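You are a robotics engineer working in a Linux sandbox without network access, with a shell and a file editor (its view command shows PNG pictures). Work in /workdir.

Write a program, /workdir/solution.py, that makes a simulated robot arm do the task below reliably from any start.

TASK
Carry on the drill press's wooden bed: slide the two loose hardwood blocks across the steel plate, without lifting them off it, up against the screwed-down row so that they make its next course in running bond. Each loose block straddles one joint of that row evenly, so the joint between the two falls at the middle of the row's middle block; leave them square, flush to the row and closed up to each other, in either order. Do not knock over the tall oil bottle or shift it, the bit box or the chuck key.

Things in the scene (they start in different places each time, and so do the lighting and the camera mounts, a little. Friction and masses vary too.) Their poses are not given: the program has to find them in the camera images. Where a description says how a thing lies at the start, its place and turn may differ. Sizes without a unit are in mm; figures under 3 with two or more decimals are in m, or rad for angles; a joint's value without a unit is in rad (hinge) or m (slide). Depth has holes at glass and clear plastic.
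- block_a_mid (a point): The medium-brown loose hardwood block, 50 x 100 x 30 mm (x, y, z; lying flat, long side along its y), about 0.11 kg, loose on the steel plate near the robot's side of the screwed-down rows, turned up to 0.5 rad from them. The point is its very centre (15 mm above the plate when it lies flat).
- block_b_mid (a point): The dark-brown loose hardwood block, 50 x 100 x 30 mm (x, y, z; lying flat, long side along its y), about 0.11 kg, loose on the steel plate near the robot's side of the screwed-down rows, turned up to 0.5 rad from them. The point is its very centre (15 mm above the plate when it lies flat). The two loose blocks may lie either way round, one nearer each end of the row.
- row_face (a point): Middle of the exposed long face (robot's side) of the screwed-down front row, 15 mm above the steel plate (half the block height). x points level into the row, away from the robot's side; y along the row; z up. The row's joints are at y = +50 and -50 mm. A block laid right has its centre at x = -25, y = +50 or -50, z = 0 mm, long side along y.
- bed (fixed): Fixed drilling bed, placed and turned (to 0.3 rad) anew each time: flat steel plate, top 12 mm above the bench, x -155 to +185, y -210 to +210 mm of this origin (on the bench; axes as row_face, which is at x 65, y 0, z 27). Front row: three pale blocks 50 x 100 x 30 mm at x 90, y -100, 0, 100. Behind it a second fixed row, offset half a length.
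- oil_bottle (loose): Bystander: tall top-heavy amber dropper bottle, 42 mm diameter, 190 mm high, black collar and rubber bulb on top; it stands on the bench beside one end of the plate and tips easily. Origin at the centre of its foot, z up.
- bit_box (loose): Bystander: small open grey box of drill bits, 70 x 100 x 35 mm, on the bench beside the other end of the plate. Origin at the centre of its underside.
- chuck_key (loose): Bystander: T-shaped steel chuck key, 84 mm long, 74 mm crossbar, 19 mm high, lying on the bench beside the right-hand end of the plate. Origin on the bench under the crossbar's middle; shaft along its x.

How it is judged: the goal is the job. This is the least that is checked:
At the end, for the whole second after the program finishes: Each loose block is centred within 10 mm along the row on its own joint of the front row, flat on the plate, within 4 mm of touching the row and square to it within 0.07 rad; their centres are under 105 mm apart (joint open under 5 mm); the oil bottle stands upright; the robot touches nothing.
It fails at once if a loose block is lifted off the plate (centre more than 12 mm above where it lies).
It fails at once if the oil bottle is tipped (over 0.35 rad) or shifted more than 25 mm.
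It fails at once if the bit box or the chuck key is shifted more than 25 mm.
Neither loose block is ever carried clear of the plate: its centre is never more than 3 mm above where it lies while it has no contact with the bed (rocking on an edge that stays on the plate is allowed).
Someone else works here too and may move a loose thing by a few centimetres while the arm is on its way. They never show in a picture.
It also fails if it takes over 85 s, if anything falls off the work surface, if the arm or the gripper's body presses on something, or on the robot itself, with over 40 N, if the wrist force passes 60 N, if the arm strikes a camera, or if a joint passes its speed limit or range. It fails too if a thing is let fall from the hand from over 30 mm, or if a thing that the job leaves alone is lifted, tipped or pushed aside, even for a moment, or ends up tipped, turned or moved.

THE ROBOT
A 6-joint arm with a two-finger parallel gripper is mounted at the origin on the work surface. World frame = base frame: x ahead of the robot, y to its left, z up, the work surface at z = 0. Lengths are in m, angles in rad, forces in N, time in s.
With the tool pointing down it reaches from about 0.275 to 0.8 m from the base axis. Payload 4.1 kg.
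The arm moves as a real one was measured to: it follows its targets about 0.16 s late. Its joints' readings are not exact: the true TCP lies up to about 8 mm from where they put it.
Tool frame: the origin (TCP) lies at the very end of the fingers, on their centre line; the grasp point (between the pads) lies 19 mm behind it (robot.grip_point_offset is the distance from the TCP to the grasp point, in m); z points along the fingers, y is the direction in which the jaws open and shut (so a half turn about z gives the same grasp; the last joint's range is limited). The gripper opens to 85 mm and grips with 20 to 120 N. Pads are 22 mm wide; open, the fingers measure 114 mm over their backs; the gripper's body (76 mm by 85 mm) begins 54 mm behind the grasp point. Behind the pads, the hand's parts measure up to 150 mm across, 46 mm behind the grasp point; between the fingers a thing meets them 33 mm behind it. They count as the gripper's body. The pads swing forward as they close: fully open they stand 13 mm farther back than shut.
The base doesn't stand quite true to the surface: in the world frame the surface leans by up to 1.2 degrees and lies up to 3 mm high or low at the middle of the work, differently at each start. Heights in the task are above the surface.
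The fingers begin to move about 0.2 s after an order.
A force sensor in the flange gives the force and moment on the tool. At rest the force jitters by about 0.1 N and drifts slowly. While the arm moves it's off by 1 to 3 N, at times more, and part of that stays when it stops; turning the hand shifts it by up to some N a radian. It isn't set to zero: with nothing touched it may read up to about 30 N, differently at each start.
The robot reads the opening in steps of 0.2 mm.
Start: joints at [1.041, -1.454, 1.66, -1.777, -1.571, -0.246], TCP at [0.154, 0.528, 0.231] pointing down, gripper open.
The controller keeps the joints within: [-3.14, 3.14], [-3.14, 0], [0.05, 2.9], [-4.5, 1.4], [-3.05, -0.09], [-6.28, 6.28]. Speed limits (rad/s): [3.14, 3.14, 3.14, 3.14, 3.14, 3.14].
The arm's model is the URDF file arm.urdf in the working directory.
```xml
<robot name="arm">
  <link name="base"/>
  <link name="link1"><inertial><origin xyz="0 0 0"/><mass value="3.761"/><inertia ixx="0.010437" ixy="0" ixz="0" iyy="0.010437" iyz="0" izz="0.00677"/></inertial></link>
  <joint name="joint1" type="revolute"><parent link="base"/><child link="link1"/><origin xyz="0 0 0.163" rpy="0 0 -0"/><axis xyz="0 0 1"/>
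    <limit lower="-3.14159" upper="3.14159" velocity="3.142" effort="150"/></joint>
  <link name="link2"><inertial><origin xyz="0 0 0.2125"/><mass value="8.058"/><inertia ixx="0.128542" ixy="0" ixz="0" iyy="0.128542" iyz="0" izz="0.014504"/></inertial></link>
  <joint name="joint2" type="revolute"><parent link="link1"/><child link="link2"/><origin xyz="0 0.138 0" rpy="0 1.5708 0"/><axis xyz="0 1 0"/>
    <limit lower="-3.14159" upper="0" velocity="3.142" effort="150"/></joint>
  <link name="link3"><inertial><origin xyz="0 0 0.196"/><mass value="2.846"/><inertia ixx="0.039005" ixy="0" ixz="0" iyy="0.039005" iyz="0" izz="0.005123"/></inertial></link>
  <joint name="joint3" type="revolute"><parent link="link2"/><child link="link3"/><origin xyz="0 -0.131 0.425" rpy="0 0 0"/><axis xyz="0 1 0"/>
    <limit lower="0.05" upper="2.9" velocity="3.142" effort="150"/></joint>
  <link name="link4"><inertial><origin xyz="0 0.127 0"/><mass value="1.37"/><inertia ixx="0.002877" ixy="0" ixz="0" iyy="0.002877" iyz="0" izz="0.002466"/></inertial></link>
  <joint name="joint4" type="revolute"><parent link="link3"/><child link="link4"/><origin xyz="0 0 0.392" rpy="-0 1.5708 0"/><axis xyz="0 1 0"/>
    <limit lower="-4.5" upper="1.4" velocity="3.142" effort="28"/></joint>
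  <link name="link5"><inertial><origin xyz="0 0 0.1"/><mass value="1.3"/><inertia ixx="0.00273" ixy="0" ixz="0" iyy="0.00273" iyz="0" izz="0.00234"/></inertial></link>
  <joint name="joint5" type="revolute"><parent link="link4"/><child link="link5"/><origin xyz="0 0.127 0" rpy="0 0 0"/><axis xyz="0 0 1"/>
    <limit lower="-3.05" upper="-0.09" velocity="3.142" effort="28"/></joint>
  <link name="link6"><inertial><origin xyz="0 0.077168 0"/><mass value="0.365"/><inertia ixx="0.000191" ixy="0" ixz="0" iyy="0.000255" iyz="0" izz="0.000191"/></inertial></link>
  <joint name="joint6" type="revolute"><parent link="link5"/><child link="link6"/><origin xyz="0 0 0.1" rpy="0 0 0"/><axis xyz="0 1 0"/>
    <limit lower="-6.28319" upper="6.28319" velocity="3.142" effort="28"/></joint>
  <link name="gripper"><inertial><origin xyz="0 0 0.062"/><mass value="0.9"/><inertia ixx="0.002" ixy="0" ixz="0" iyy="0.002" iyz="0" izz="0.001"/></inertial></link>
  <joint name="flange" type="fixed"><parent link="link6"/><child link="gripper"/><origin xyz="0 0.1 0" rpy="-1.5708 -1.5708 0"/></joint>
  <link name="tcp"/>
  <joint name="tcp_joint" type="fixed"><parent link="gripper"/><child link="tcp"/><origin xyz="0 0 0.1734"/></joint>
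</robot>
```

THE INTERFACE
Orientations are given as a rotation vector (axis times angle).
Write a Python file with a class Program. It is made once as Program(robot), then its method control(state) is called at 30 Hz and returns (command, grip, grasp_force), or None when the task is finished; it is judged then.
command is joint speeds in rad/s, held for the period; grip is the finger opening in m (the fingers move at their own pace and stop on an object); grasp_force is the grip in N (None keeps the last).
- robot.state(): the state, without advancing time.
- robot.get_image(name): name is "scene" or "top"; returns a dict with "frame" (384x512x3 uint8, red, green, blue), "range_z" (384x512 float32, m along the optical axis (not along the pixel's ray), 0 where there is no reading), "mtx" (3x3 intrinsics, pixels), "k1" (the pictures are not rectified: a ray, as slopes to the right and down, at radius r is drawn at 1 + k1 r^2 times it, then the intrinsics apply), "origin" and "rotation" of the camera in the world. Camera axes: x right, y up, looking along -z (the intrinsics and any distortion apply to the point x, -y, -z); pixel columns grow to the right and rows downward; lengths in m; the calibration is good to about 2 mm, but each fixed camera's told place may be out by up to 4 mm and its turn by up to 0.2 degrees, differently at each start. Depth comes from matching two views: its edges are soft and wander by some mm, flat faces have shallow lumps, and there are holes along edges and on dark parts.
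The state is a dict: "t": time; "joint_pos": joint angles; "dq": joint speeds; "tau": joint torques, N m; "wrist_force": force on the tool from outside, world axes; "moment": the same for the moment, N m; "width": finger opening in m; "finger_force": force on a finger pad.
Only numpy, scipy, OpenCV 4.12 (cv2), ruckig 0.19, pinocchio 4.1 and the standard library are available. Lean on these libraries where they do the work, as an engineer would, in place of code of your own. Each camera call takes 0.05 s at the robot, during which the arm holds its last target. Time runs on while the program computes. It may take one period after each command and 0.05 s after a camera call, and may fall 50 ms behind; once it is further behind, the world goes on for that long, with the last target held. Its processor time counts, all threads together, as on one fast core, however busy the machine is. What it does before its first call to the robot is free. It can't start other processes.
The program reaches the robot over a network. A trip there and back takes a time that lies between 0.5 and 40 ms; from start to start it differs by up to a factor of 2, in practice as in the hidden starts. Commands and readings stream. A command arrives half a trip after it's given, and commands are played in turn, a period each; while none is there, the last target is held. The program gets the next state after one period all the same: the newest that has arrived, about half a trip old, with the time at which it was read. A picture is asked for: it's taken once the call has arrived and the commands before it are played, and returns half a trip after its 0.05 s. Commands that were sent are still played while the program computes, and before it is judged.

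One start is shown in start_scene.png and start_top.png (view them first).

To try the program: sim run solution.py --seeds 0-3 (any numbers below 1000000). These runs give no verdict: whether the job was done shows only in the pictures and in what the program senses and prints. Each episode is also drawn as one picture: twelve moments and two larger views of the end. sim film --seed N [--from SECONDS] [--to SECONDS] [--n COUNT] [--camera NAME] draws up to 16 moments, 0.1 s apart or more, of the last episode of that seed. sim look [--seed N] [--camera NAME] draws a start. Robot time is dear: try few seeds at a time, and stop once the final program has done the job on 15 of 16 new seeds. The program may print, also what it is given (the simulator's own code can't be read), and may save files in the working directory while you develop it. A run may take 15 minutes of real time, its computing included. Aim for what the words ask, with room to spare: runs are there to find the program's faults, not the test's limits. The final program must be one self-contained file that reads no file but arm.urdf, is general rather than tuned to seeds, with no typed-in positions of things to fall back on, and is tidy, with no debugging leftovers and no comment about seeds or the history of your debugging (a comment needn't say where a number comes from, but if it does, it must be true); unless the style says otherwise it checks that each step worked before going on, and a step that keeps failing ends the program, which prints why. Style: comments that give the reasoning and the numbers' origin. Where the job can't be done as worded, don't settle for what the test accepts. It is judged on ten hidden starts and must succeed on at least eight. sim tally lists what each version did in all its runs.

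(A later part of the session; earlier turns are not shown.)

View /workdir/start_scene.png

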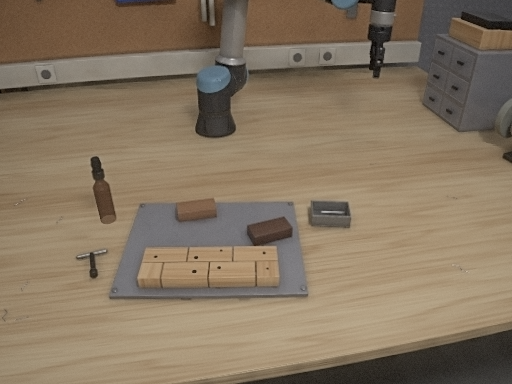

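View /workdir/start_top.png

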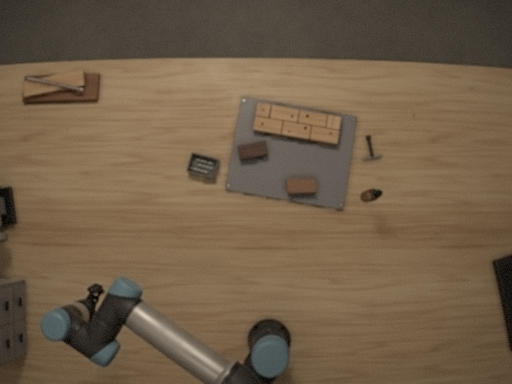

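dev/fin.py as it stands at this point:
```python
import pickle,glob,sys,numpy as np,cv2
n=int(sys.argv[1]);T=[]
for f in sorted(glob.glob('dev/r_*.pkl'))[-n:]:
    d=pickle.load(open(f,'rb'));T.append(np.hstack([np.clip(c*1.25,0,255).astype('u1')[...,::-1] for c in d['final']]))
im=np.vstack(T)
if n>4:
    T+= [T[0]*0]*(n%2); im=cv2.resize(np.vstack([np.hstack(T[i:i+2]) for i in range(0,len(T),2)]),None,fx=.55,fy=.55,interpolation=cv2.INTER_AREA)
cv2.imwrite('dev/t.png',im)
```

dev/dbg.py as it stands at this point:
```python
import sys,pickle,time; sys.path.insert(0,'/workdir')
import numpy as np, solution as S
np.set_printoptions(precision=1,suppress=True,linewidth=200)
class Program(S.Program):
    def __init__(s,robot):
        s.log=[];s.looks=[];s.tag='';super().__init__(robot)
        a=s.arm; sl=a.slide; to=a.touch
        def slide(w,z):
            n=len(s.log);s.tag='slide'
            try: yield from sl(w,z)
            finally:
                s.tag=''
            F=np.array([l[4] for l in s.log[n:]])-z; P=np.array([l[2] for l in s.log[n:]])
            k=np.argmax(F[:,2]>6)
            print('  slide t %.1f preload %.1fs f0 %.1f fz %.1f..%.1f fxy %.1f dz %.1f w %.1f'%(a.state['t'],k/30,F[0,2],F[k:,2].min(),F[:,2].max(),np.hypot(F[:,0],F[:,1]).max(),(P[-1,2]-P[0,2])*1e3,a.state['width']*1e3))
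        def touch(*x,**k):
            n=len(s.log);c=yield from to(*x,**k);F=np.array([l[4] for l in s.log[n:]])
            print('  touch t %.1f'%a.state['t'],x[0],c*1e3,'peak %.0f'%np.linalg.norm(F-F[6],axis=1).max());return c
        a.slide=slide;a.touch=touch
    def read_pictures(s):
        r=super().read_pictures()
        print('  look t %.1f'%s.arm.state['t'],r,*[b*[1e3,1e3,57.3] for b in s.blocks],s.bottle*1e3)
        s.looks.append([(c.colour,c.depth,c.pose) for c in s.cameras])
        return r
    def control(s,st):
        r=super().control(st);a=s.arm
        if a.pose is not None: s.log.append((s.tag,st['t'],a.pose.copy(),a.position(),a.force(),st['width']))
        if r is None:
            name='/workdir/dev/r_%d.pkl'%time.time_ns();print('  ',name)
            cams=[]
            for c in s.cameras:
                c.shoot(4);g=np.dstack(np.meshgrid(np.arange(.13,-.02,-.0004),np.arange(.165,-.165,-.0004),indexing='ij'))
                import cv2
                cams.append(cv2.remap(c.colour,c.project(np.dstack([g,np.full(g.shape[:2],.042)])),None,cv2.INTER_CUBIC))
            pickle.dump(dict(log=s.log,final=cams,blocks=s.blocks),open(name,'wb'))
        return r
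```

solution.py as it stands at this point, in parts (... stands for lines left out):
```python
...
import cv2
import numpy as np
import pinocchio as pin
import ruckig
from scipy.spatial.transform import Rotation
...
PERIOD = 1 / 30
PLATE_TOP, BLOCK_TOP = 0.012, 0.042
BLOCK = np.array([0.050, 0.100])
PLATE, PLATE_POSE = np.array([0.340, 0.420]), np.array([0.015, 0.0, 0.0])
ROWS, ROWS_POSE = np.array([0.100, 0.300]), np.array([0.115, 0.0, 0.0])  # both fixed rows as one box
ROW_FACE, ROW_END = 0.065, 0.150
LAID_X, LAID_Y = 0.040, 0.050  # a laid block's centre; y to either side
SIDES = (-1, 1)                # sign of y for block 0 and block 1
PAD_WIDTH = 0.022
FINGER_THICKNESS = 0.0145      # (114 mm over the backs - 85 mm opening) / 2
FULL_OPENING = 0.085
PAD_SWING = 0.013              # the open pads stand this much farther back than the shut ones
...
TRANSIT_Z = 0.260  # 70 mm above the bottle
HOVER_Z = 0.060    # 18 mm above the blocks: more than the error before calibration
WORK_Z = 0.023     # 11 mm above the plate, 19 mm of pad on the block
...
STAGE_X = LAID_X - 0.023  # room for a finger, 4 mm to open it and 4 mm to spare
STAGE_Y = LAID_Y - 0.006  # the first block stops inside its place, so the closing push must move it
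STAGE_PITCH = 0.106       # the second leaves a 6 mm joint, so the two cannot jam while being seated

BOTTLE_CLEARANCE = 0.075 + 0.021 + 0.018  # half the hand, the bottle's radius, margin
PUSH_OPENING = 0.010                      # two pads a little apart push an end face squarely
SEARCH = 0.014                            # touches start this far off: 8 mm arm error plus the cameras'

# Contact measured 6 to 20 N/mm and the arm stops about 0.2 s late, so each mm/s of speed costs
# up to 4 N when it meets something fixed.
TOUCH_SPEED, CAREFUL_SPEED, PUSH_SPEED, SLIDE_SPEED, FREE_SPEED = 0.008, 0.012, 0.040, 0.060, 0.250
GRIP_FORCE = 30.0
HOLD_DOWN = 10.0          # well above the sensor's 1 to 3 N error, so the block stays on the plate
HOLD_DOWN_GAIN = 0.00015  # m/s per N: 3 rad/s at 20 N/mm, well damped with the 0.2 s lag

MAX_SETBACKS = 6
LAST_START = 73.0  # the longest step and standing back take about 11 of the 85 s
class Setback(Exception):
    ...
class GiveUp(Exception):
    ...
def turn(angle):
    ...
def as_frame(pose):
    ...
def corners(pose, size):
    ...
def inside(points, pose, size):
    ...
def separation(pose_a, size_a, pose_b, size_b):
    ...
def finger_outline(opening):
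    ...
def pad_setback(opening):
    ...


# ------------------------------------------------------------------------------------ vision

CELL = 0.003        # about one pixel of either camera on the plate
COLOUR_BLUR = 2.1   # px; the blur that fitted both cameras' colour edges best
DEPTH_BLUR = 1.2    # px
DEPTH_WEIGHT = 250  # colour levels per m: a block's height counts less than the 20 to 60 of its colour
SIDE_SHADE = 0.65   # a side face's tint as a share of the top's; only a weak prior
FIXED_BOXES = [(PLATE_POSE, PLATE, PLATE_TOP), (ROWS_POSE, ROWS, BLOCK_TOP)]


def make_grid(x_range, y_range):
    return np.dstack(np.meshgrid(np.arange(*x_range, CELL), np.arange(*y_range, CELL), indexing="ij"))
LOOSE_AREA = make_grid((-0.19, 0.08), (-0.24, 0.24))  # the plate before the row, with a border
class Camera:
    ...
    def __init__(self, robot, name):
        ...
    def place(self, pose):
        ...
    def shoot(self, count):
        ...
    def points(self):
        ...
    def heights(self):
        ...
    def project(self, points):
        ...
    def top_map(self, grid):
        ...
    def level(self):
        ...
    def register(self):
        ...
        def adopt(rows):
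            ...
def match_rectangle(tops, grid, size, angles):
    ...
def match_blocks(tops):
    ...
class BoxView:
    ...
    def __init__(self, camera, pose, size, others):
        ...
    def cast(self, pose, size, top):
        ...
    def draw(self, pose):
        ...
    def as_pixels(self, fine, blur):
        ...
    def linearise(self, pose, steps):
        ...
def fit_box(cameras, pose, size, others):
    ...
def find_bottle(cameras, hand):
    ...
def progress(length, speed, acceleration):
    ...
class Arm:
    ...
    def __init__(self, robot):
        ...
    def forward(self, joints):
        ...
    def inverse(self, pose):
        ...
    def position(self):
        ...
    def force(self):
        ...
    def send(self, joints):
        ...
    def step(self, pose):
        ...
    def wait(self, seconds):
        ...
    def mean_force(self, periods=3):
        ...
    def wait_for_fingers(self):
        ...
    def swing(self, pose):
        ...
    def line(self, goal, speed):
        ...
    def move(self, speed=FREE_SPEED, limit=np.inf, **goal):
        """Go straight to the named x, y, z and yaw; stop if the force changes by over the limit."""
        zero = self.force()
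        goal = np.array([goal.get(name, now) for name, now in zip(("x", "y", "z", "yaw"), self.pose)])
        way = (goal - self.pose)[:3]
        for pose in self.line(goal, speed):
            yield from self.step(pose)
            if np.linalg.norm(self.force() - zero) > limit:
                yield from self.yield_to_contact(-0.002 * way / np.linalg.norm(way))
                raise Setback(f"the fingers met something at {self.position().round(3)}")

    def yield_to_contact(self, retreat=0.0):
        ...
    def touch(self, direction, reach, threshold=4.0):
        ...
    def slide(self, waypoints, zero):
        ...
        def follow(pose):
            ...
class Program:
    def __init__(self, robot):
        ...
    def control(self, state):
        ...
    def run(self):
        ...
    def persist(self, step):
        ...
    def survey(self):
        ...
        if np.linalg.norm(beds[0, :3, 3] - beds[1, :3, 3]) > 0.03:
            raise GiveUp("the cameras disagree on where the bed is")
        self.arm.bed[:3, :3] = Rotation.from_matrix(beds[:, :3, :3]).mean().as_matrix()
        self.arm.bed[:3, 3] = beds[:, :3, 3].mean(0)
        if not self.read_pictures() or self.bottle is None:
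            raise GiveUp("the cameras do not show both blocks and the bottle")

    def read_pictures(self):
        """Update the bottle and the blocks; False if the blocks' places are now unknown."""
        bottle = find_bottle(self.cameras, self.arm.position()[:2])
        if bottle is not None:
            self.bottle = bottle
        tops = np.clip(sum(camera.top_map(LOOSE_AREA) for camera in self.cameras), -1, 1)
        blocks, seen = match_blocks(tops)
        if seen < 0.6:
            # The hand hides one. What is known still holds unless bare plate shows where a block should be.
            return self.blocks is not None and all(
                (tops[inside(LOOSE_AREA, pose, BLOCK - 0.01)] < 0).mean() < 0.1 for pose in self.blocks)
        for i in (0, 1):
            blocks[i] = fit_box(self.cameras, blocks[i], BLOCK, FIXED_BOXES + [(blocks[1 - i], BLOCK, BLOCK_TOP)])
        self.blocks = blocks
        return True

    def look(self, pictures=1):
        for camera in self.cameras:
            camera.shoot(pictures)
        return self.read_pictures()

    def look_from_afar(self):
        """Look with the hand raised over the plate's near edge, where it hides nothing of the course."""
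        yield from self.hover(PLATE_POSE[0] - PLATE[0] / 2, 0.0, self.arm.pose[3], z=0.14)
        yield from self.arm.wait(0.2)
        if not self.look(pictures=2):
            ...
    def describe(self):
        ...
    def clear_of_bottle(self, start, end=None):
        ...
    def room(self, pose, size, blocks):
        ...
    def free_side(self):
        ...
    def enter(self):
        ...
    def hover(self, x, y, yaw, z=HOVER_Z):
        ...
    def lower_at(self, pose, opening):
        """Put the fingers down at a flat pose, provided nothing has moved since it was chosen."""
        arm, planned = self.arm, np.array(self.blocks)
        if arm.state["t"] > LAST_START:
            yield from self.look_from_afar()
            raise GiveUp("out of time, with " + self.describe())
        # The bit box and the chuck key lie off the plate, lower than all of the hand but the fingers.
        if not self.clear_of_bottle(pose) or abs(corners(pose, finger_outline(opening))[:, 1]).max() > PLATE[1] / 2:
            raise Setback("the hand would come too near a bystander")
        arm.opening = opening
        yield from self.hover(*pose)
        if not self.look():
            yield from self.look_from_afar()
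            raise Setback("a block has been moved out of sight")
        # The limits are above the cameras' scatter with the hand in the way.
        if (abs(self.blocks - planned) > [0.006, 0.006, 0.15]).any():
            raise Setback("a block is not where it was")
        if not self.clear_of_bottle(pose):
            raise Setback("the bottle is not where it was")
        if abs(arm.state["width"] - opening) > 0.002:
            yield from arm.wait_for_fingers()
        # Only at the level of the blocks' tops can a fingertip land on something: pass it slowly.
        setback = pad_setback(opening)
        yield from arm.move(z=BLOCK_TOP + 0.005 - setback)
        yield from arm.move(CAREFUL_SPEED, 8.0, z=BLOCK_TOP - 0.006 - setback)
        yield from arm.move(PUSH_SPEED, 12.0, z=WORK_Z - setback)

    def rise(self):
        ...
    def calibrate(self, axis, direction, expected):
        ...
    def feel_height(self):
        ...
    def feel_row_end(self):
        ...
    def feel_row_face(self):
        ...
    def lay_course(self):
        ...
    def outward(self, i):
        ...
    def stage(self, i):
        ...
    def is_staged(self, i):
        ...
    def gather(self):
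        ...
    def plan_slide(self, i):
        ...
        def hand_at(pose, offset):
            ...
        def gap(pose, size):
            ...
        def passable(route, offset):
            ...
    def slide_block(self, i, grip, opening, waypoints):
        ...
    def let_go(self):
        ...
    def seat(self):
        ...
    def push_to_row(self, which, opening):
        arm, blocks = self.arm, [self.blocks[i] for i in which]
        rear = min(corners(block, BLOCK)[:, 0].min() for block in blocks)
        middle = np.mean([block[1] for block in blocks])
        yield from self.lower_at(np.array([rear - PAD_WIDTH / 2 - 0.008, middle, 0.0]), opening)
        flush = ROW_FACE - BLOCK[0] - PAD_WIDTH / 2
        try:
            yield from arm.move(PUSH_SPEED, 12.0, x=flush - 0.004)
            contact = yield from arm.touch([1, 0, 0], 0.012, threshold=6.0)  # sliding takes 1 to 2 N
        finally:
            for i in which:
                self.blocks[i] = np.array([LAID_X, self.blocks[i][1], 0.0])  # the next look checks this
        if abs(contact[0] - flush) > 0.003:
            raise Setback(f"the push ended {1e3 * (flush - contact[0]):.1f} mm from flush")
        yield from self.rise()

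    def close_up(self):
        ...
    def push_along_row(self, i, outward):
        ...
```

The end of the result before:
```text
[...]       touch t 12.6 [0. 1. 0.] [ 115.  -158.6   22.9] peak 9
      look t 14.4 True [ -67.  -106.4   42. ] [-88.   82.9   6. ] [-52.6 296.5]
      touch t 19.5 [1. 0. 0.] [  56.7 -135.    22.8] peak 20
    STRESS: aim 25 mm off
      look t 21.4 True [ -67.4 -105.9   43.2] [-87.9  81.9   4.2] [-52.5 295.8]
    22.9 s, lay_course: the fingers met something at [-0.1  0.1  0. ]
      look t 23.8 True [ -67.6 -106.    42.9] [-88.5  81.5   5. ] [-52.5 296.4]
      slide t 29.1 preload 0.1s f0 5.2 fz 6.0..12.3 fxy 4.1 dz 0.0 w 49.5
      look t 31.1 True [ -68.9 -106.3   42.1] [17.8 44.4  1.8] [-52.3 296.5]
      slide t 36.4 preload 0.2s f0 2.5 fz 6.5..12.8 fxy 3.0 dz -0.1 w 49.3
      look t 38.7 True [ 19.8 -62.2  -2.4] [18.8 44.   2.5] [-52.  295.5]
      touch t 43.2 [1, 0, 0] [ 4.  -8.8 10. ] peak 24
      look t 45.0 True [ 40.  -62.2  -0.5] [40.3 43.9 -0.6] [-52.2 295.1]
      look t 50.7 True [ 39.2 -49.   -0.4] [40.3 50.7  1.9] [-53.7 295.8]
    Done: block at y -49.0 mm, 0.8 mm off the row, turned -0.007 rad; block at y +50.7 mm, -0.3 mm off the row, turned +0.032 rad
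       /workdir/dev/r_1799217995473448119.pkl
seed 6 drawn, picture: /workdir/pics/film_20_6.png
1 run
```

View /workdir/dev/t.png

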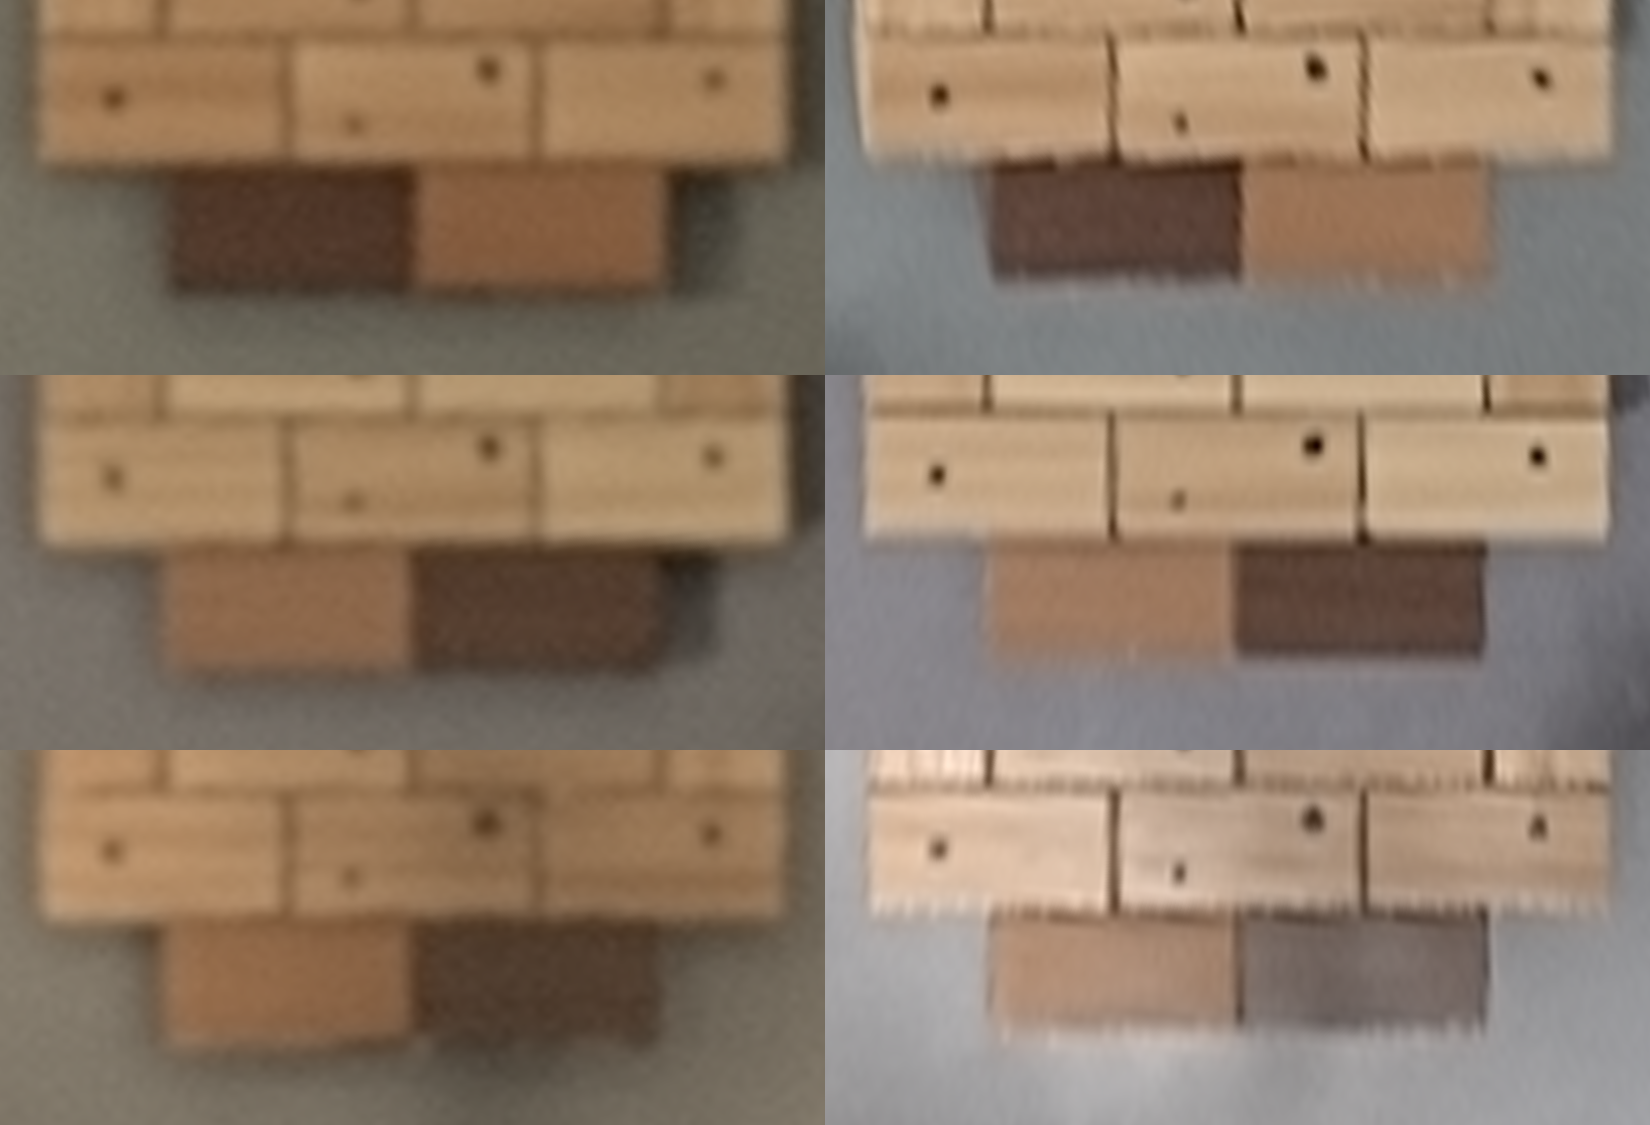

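```bash
cd /workdir; cat > dev/meas.py <<'E'
import pickle,glob,sys,numpy as np,cv2
X=np.arange(.13,-.02,-.0004)*1e3;Y=np.arange(.165,-.165,-.0004)*1e3
def edge(p,ax):
    n=len(p)//4;a,b=p[:n].mean(0),p[-n:].mean(0);t=(p-a)@(b-a)/((b-a)@(b-a))
    t=np.clip(t,0,1)[n:-n];return ax[n]+(ax[1]-ax[0])*((1-t).sum()-.5)
def ex(im,x,y0,y1):
    i=abs(X-x)<12;j=(Y>y0)&(Y<y1);return edge(im[i][:,j].mean(1),X[i])
def ey(im,y,x0,x1):
    j=abs(Y-y)<12;i=(X>x0)&(X<x1);return edge(im[i][:,j].mean(0),Y[j])
for f in sorted(glob.glob('dev/r_*.pkl'))[-int(sys.argv[1]):]:
    d=pickle.load(open(f,'rb'));im=d['final'][1]
    r=[ex(im,65,-145,-120),ex(im,65,120,145)];o=[]
    for c in(-50,50):
        ys=np.arange(c-35,c+36,10);e=[ex(im,15,y-5,y+5)-np.interp(y,[-132,132],r)+50 for y in ys];k,b=np.polyfit(ys-c,e,1);o+=[-b,-k]
    a,b=ey(im,-100,22,58),ey(im,100,22,58)
    print('gap %.1f ang %+.3f | gap %.1f ang %+.3f | ends %.1f %.1f len %.1f'%(*o,a,b,b-a),' fit ang %+.3f %+.3f'%(d['blocks'][0][2],d['blocks'][1][2]))
E
python3 dev/meas.py 11
```

```text
gap -0.3 ang -0.003 | gap -0.1 ang +0.015 | ends -98.9 100.7 len 199.6  fit ang -0.007 +0.001
gap 0.6 ang +0.006 | gap -0.3 ang -0.043 | ends -97.6 99.3 len 197.0  fit ang +0.005 -0.014
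gap 1.1 ang +0.007 | gap -0.5 ang +0.001 | ends -96.9 100.8 len 197.7  fit ang -0.013 -0.008
gap -0.4 ang +0.005 | gap 1.2 ang +0.002 | ends -99.1 100.0 len 199.1  fit ang +0.004 +0.003
gap 2.0 ang -0.011 | gap -0.3 ang -0.007 | ends -100.6 100.4 len 201.0  fit ang -0.004 +0.006
gap 0.4 ang +0.009 | gap 1.3 ang +0.012 | ends -100.9 102.6 len 203.5  fit ang -0.028 +0.010
gap 0.5 ang +0.008 | gap -0.4 ang -0.013 | ends -101.8 98.9 len 200.6  fit ang +0.000 -0.017
gap -2.4 ang +0.011 | gap -2.7 ang +0.011 | ends -100.6 100.5 len 201.2  fit ang -0.015 +0.014
gap 2.0 ang -0.008 | gap -0.2 ang -0.007 | ends -100.7 100.4 len 201.1  fit ang -0.011 +0.008
gap -0.5 ang +0.005 | gap 1.2 ang +0.000 | ends -99.2 100.0 len 199.1  fit ang +0.003 -0.002
gap -2.5 ang +0.012 | gap -2.8 ang +0.012 | ends -100.7 100.6 len 201.3  fit ang -0.007 +0.032
```

```bash
cd /workdir; python3 - <<'E'
s=open('solution.py').read()
def rep(a,b):
    global s
    assert s.count(a)==1,a
    s=s.replace(a,b)
rep('''# Contact measured 6 to 20 N/mm and the arm stops about 0.2 s late, so each mm/s of speed costs
# up to 4 N when it meets something fixed.''','''# Fingertip contact measured 6 to 16 N/mm and the arm stops about 0.2 s late, so each mm/s of speed
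# costs up to 3 N on meeting something fixed. The wrist's limit is 60 N.''')
rep("a block's height counts less than the 20 to 60 of its colour","a block's height is worth 7.5, less than its usual colour")
rep("# sliding takes 1 to 2 N","# both blocks weigh only 2.2 N")
rep("def read_pictures(self):","def read_pictures(self, may_be_hidden=False):")
rep("return self.blocks is not None and all(","return may_be_hidden and all(")
rep('''    def look(self, pictures=1):
        for camera in self.cameras:
            camera.shoot(pictures)
        return self.read_pictures()
''','''    def look(self, pictures, may_be_hidden=False):
        for camera in self.cameras:
            camera.shoot(pictures)
        return self.read_pictures(may_be_hidden)
''')
rep("if not self.look():","if not self.look(pictures=1, may_be_hidden=True):")
rep("{self.position().round(3)}\")","{np.round(1e3 * self.position())} mm\")")
open('solution.py','w').write(s)
E
sim run solution.py --seeds 100-107
```

```text
seed 100: ran (48.47 s, 0.41 s of it while the program computed)
  peaks (forces smoothed over 0.04 s; joint_speed as a share of its limit): {'wrist_N': 20.04, 'joint_speed': 0.52}
  printed:
    19.6 s, lay_course: a block is not where it was
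    20.1 s, lay_course: a block is not where it was
    Done: block at y -47.6 mm, -1.0 mm off the row, turned +0.015 rad; block at y +49.8 mm, -0.7 mm off the row, turned -0.002 rad
seed 101: ran (49.83 s, 0.53 s of it while the program computed)
  peaks (forces smoothed over 0.04 s; joint_speed as a share of its limit): {'wrist_N': 19.96, 'joint_speed': 0.59}
  printed:
    Done: block at y -49.7 mm, -1.4 mm off the row, turned -0.007 rad; block at y +49.8 mm, -1.8 mm off the row, turned +0.011 rad
seed 102: ran (47.84 s, 0.48 s of it while the program computed)
  peaks (forces smoothed over 0.04 s; joint_speed as a share of its limit): {'wrist_N': 20.11, 'joint_speed': 0.59}
  printed:
    Done: block at y -48.2 mm, -0.1 mm off the row, turned -0.002 rad; block at y +51.9 mm, -0.9 mm off the row, turned -0.005 rad
seed 103: ran (66.08 s, 0.51 s of it while the program computed)
  peaks (forces smoothed over 0.04 s; joint_speed as a share of its limit): {'wrist_N': 18.83, 'joint_speed': 0.6}
  printed:
    46.7 s, lay_course: the course is not true yet: block at y -48.3 mm, -0.7 mm off the row, turned -0.048 rad; block at y +52.5 mm, -1.1 mm off the row, turned +0.008 rad
    Done: block at y -49.1 mm, -0.7 mm off the row, turned -0.032 rad; block at y +51.2 mm, -0.9 mm off the row, turned +0.002 rad
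seed 104: ran (50.93 s, 0.31 s of it while the program computed)
  peaks (forces smoothed over 0.04 s; joint_speed as a share of its limit): {'wrist_N': 17.36, 'joint_speed': 0.59}
  printed:
    Done: block at y -47.0 mm, -2.2 mm off the row, turned -0.003 rad; block at y +49.6 mm, -2.1 mm off the row, turned -0.007 rad
seed 105: ran (47.57 s, 0.42 s of it while the program computed)
  peaks (forces smoothed over 0.04 s; joint_speed as a share of its limit): {'wrist_N': 21.74, 'joint_speed': 0.65}
  printed:
    Done: block at y -48.2 mm, -1.7 mm off the row, turned -0.003 rad; block at y +50.3 mm, -2.0 mm off the row, turned -0.000 rad
seed 106: ran (48.14 s, 0.47 s of it while the program computed)
  peaks (forces smoothed over 0.04 s; joint_speed as a share of its limit): {'wrist_N': 21.87, 'joint_speed': 0.52}
  printed:
    Done: block at y -49.6 mm, -1.6 mm off the row, turned -0.004 rad; block at y +50.6 mm, -1.3 mm off the row, turned +0.009 rad
seed 107: ran (47.86 s, 0.34 s of it while the program computed)
  peaks (forces smoothed over 0.04 s; joint_speed as a share of its limit): {'wrist_N': 21.66, 'joint_speed': 0.58}
  printed:
    Done: block at y -48.9 mm, -1.3 mm off the row, turned -0.001 rad; block at y +51.2 mm, -1.6 mm off the row, turned -0.002 rad
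seed 100 drawn, picture: /workdir/pics/film_28_100.png
seed 101 drawn, picture: /workdir/pics/film_28_101.png
seed 102 drawn, picture: /workdir/pics/film_28_102.png
seed 103 drawn, picture: /workdir/pics/film_28_103.png
seed 104 drawn, picture: /workdir/pics/film_28_104.png
seed 105 drawn, picture: /workdir/pics/film_28_105.png
seed 106 drawn, picture: /workdir/pics/film_28_106.png
seed 107 drawn, picture: /workdir/pics/film_28_107.png
8 run
```

View /workdir/pics/film_28_103.png

View /workdir/pics/film_28_100.png

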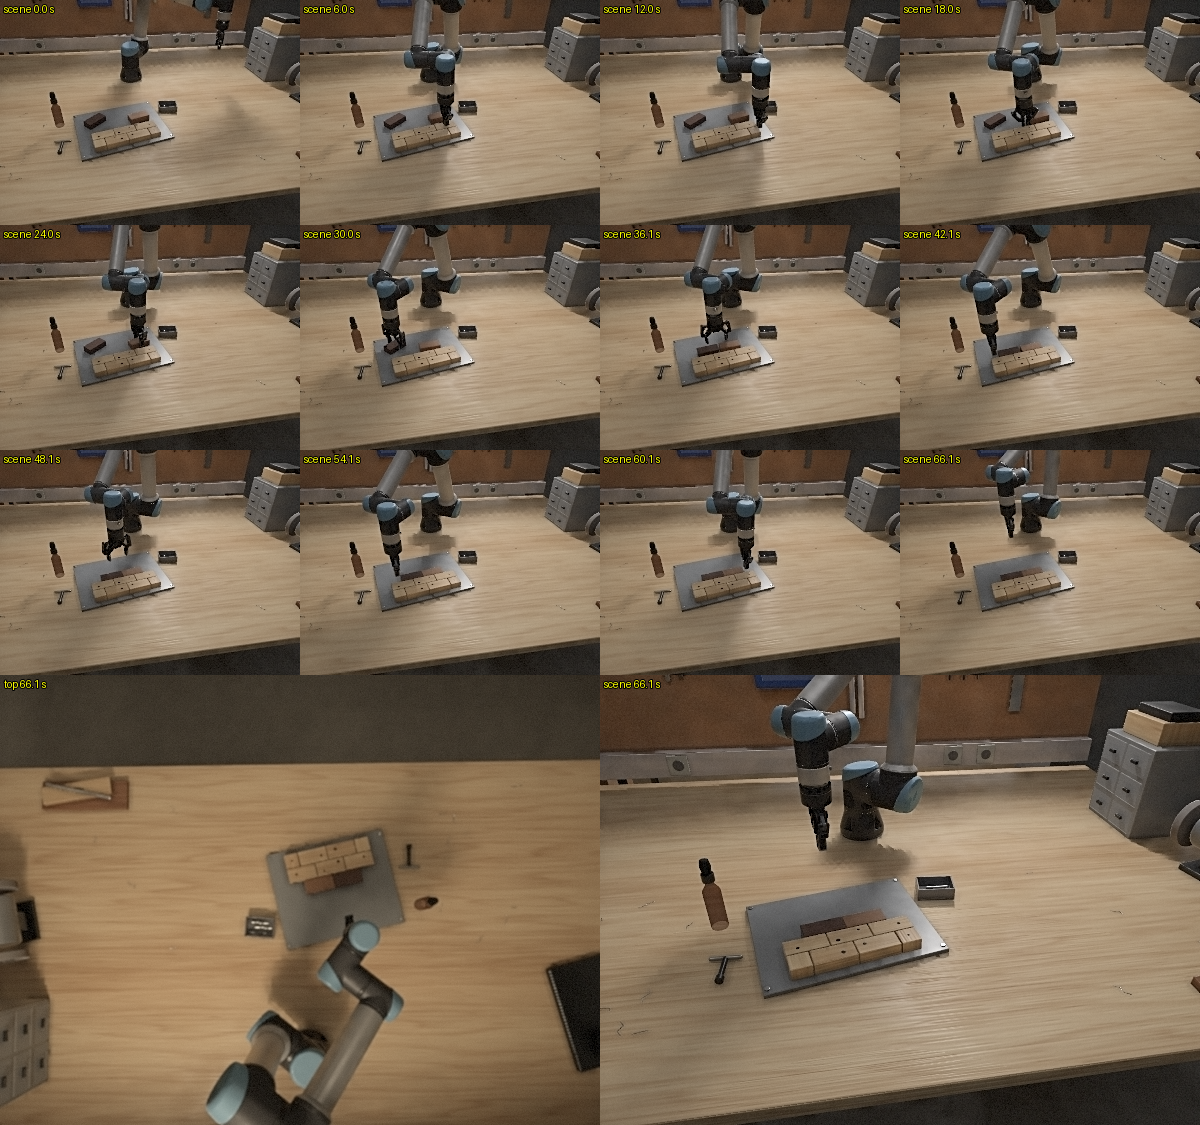

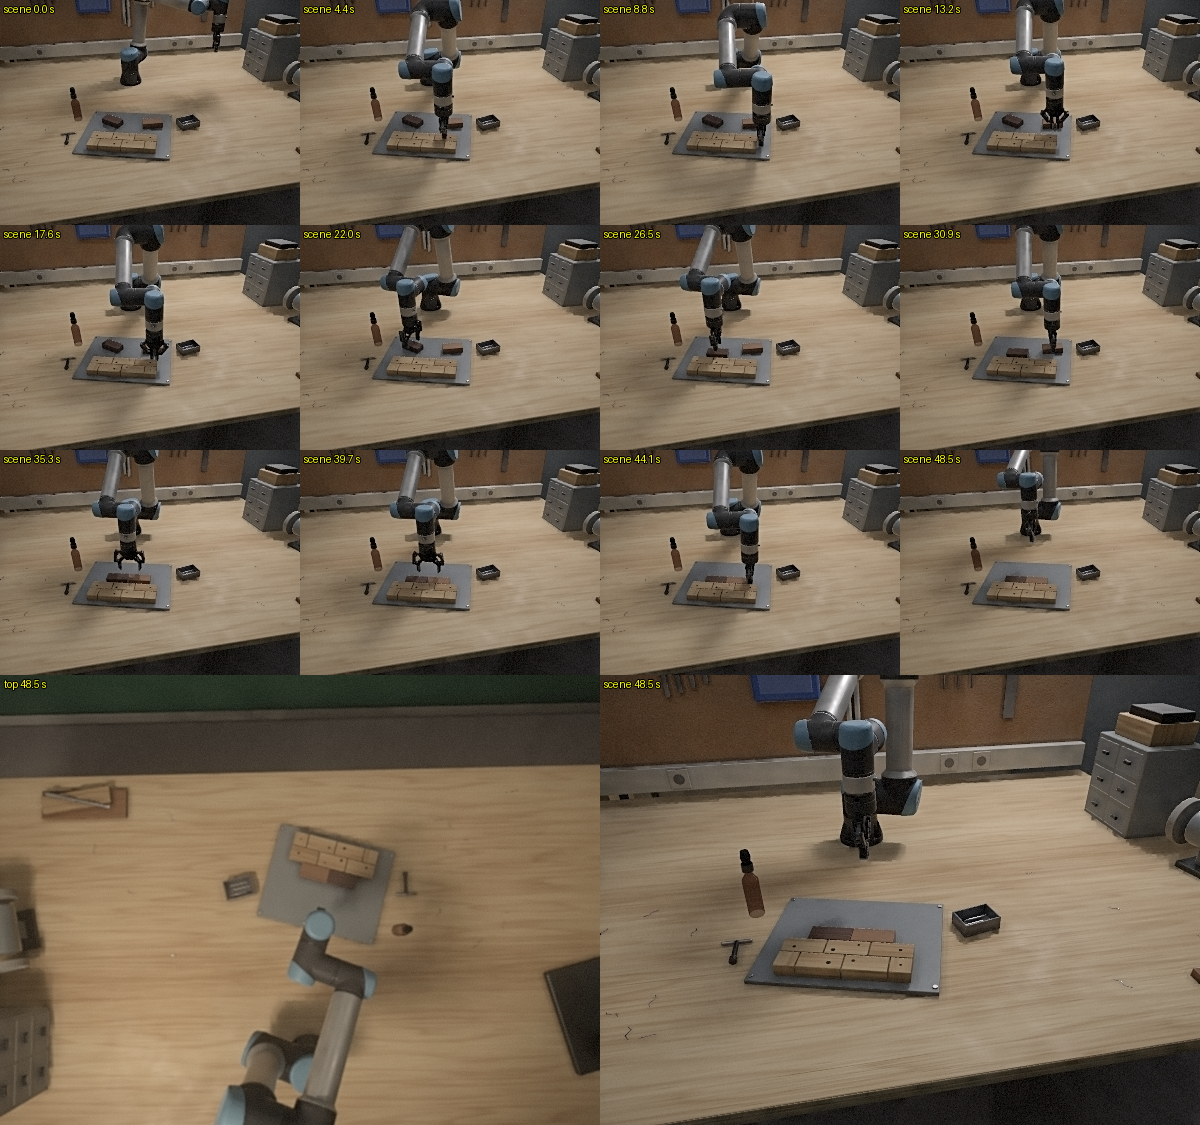

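```bash
cd /workdir; python3 - <<'E'
s=open('dev/dbg.py').read()
s=s.replace("def read_pictures(s):\n        r=super().read_pictures()","def read_pictures(s,*a):\n        r=super().read_pictures(*a)")
s=s.replace("pickle.dump(dict(log=s.log,","pickle.dump(dict(looks=s.looks,cams=[(c.mtx,c.k1,c.lens_rays,c.plate_grey) for c in s.cameras],log=s.log,")
open('dev/dbg.py','w').write(s)
E
sim run dev/dbg.py --seeds 100,103 || (sim run dev/dbg.py --seeds 100; sim run dev/dbg.py --seeds 103); python3 dev/fin.py 2; python3 dev/meas.py 2
```

View /workdir/dev/t.png

```text
seed 100: stopped at 46.58 s: the program stopped with an error, or used up its computing time (46.58 s, 0.46 s of it while the program computed)
  peaks (forces smoothed over 0.04 s; joint_speed as a share of its limit): {'wrist_N': 19.95, 'joint_speed': 0.52}
  printed:
    Traceback (most recent call last):
      File "/workdir/dev/dbg.py", line 35, in control
        pickle.dump(dict(looks=s.looks,cams=[(c.mtx,c.k1,c.lens_rays,c.plate_grey) for c in s.cameras],log=s.log,final=cams,blocks=s.blocks),open(name,'wb'))
        ~~~~~~~~~~~^^^^^^^^^^^^^^^^^^^^^^^^^^^^^^^^^^^^^^^^^^^^^^^^^^^^^^^^^^^^^^^^^^^^^^^^^^^^^^^^^^^^^^^^^^^^^^^^^^^^^^^^^^^^^^^^^^^^^^^^^^^^^^^^^^^^^^^^^^
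    OSError: [Errno 27] File too large
      look t 0.0 True [-42.5 -83.9 -26.1] [-41.9 116.2  11.9] [ -79.6 -277. ]
      touch t 5.7 [-0. -0. -1.] [100.  100.   47.6] peak 12
      look t 6.7 True [-43.5 -84.1 -26.9] [-41.5 117.   11.7] [ -78.8 -276.8]
      touch t 10.9 [-0. -1. -0.] [115.  166.2  22.8] peak 9
      look t 12.7 True [-43.5 -84.1 -26.9] [-41.5 117.   11.7] [ -79.7 -276.3]
      touch t 17.8 [1. 0. 0.] [ 56.7 135.   22.8] peak 16
      look t 19.6 True [-43.5 -84.9 -26. ] [-41.6 116.7  11.8] [ -79.7 -275.6]
      slide t 24.4 preload 0.3s f0 2.7 fz 6.3..12.5 fxy 3.2 dz -0.2 w 49.5
      look t 26.4 True [ 18.7 -44.7   1.8] [-42.6 116.2  12.4] [ -79.2 -277.4]
      slide t 31.4 preload 0.4s f0 2.3 fz 6.2..10.8 fxy 3.8 dz -0.5 w 49.3
      look t 33.6 True [ 18.8 -43.9   1.3] [18.9 62.5  1.1] [ -79.2 -275.9]
      touch t 38.1 [1, 0, 0] [ 4.2  8.7 10. ] peak 19
      look t 40.0 True [ 41.4 -45.    1.8] [42.1 61.   4.2] [ -78.9 -276.3]
      look t 45.7 True [ 40.6 -48.2   0.5] [40.9 49.9  0.3] [ -79.3 -276.6]
    Done: block at y -48.2 mm, -0.6 mm off the row, turned +0.009 rad; block at y +49.9 mm, -0.9 mm off the row, turned +0.005 rad
       /workdir/dev/r_1799218329509137619.pkl
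seed 103: stopped at 47.63 s: the program stopped with an error, or used up its computing time (47.63 s, 0.33 s of it while the program computed)
  peaks (forces smoothed over 0.04 s; joint_speed as a share of its limit): {'wrist_N': 19.32, 'joint_speed': 0.56}
  printed:
    Traceback (most recent call last):
      File "/workdir/dev/dbg.py", line 35, in control
        pickle.dump(dict(looks=s.looks,cams=[(c.mtx,c.k1,c.lens_rays,c.plate_grey) for c in s.cameras],log=s.log,final=cams,blocks=s.blocks),open(name,'wb'))
        ~~~~~~~~~~~^^^^^^^^^^^^^^^^^^^^^^^^^^^^^^^^^^^^^^^^^^^^^^^^^^^^^^^^^^^^^^^^^^^^^^^^^^^^^^^^^^^^^^^^^^^^^^^^^^^^^^^^^^^^^^^^^^^^^^^^^^^^^^^^^^^^^^^^^^
    OSError: [Errno 27] File too large
      look t 0.0 True [ -45.5 -112.9   31.9] [-2.  97.6  5.6] [-102.4 -275.2]
      touch t 5.6 [-0. -0. -1.] [100.1 100.   50.6] peak 18
      look t 6.6 True [ -44.6 -113.2   31.5] [-3.5 99.2  6.2] [-101.5 -274.6]
      touch t 11.6 [-0. -1. -0.] [115.  159.9  22.8] peak 10
      look t 13.4 True [ -45.  -112.8   31.8] [-0.8 97.5  8.9] [-102.1 -274.5]
      touch t 19.0 [1. 0. 0.] [60.4 15.  22.8] peak 19
      look t 20.9 True [ -45.  -113.    31.1] [-1.4 98.5  9. ] [-103.  -274.7]
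      slide t 25.5 preload 0.3s f0 3.2 fz 6.3..11.1 fxy 3.5 dz -0.3 w 50.0
      look t 27.4 True [ -46.4 -110.1   31.6] [19.1 45.5 -3.6] [-103.  -275.4]
      slide t 32.5 preload 0.4s f0 1.3 fz 5.9..10.7 fxy 3.4 dz -0.7 w 49.3
      look t 34.7 True [ 18.8 -62.1  -1.8] [19.5 45.1 -2.6] [-102.7 -273.6]
      touch t 39.2 [1, 0, 0] [ 3.8 -8.3 10. ] peak 19
      look t 41.1 True [ 40.8 -62.1  -0.8] [41.1 46.4 -0.1] [-101.4 -274.2]
      look t 46.7 True [ 41.  -48.7  -2.5] [41.  52.3  0.4] [-102.8 -275.2]
    Done: block at y -48.7 mm, -1.0 mm off the row, turned -0.044 rad; block at y +52.3 mm, -1.0 mm off the row, turned +0.007 rad
       /workdir/dev/r_1799218320672467776.pkl
seed 100 drawn, picture: /workdir/pics/film_30_100.png
seed 103 drawn, picture: /workdir/pics/film_30_103.png
2 run
Traceback (most recent call last):
  File "/workdir/dev/fin.py", line 4, in <module>
    d=pickle.load(open(f,'rb'));T.append(np.hstack([np.clip(c*1.25,0,255).astype('u1')[...,::-1] for c in d['final']]))
_pickle.UnpicklingError: pickle data was truncated
Traceback (most recent call last):
  File "/workdir/dev/meas.py", line 11, in <module>
    d=pickle.load(open(f,'rb'));im=d['final'][1]
_pickle.UnpicklingError: pickle data was truncated
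```

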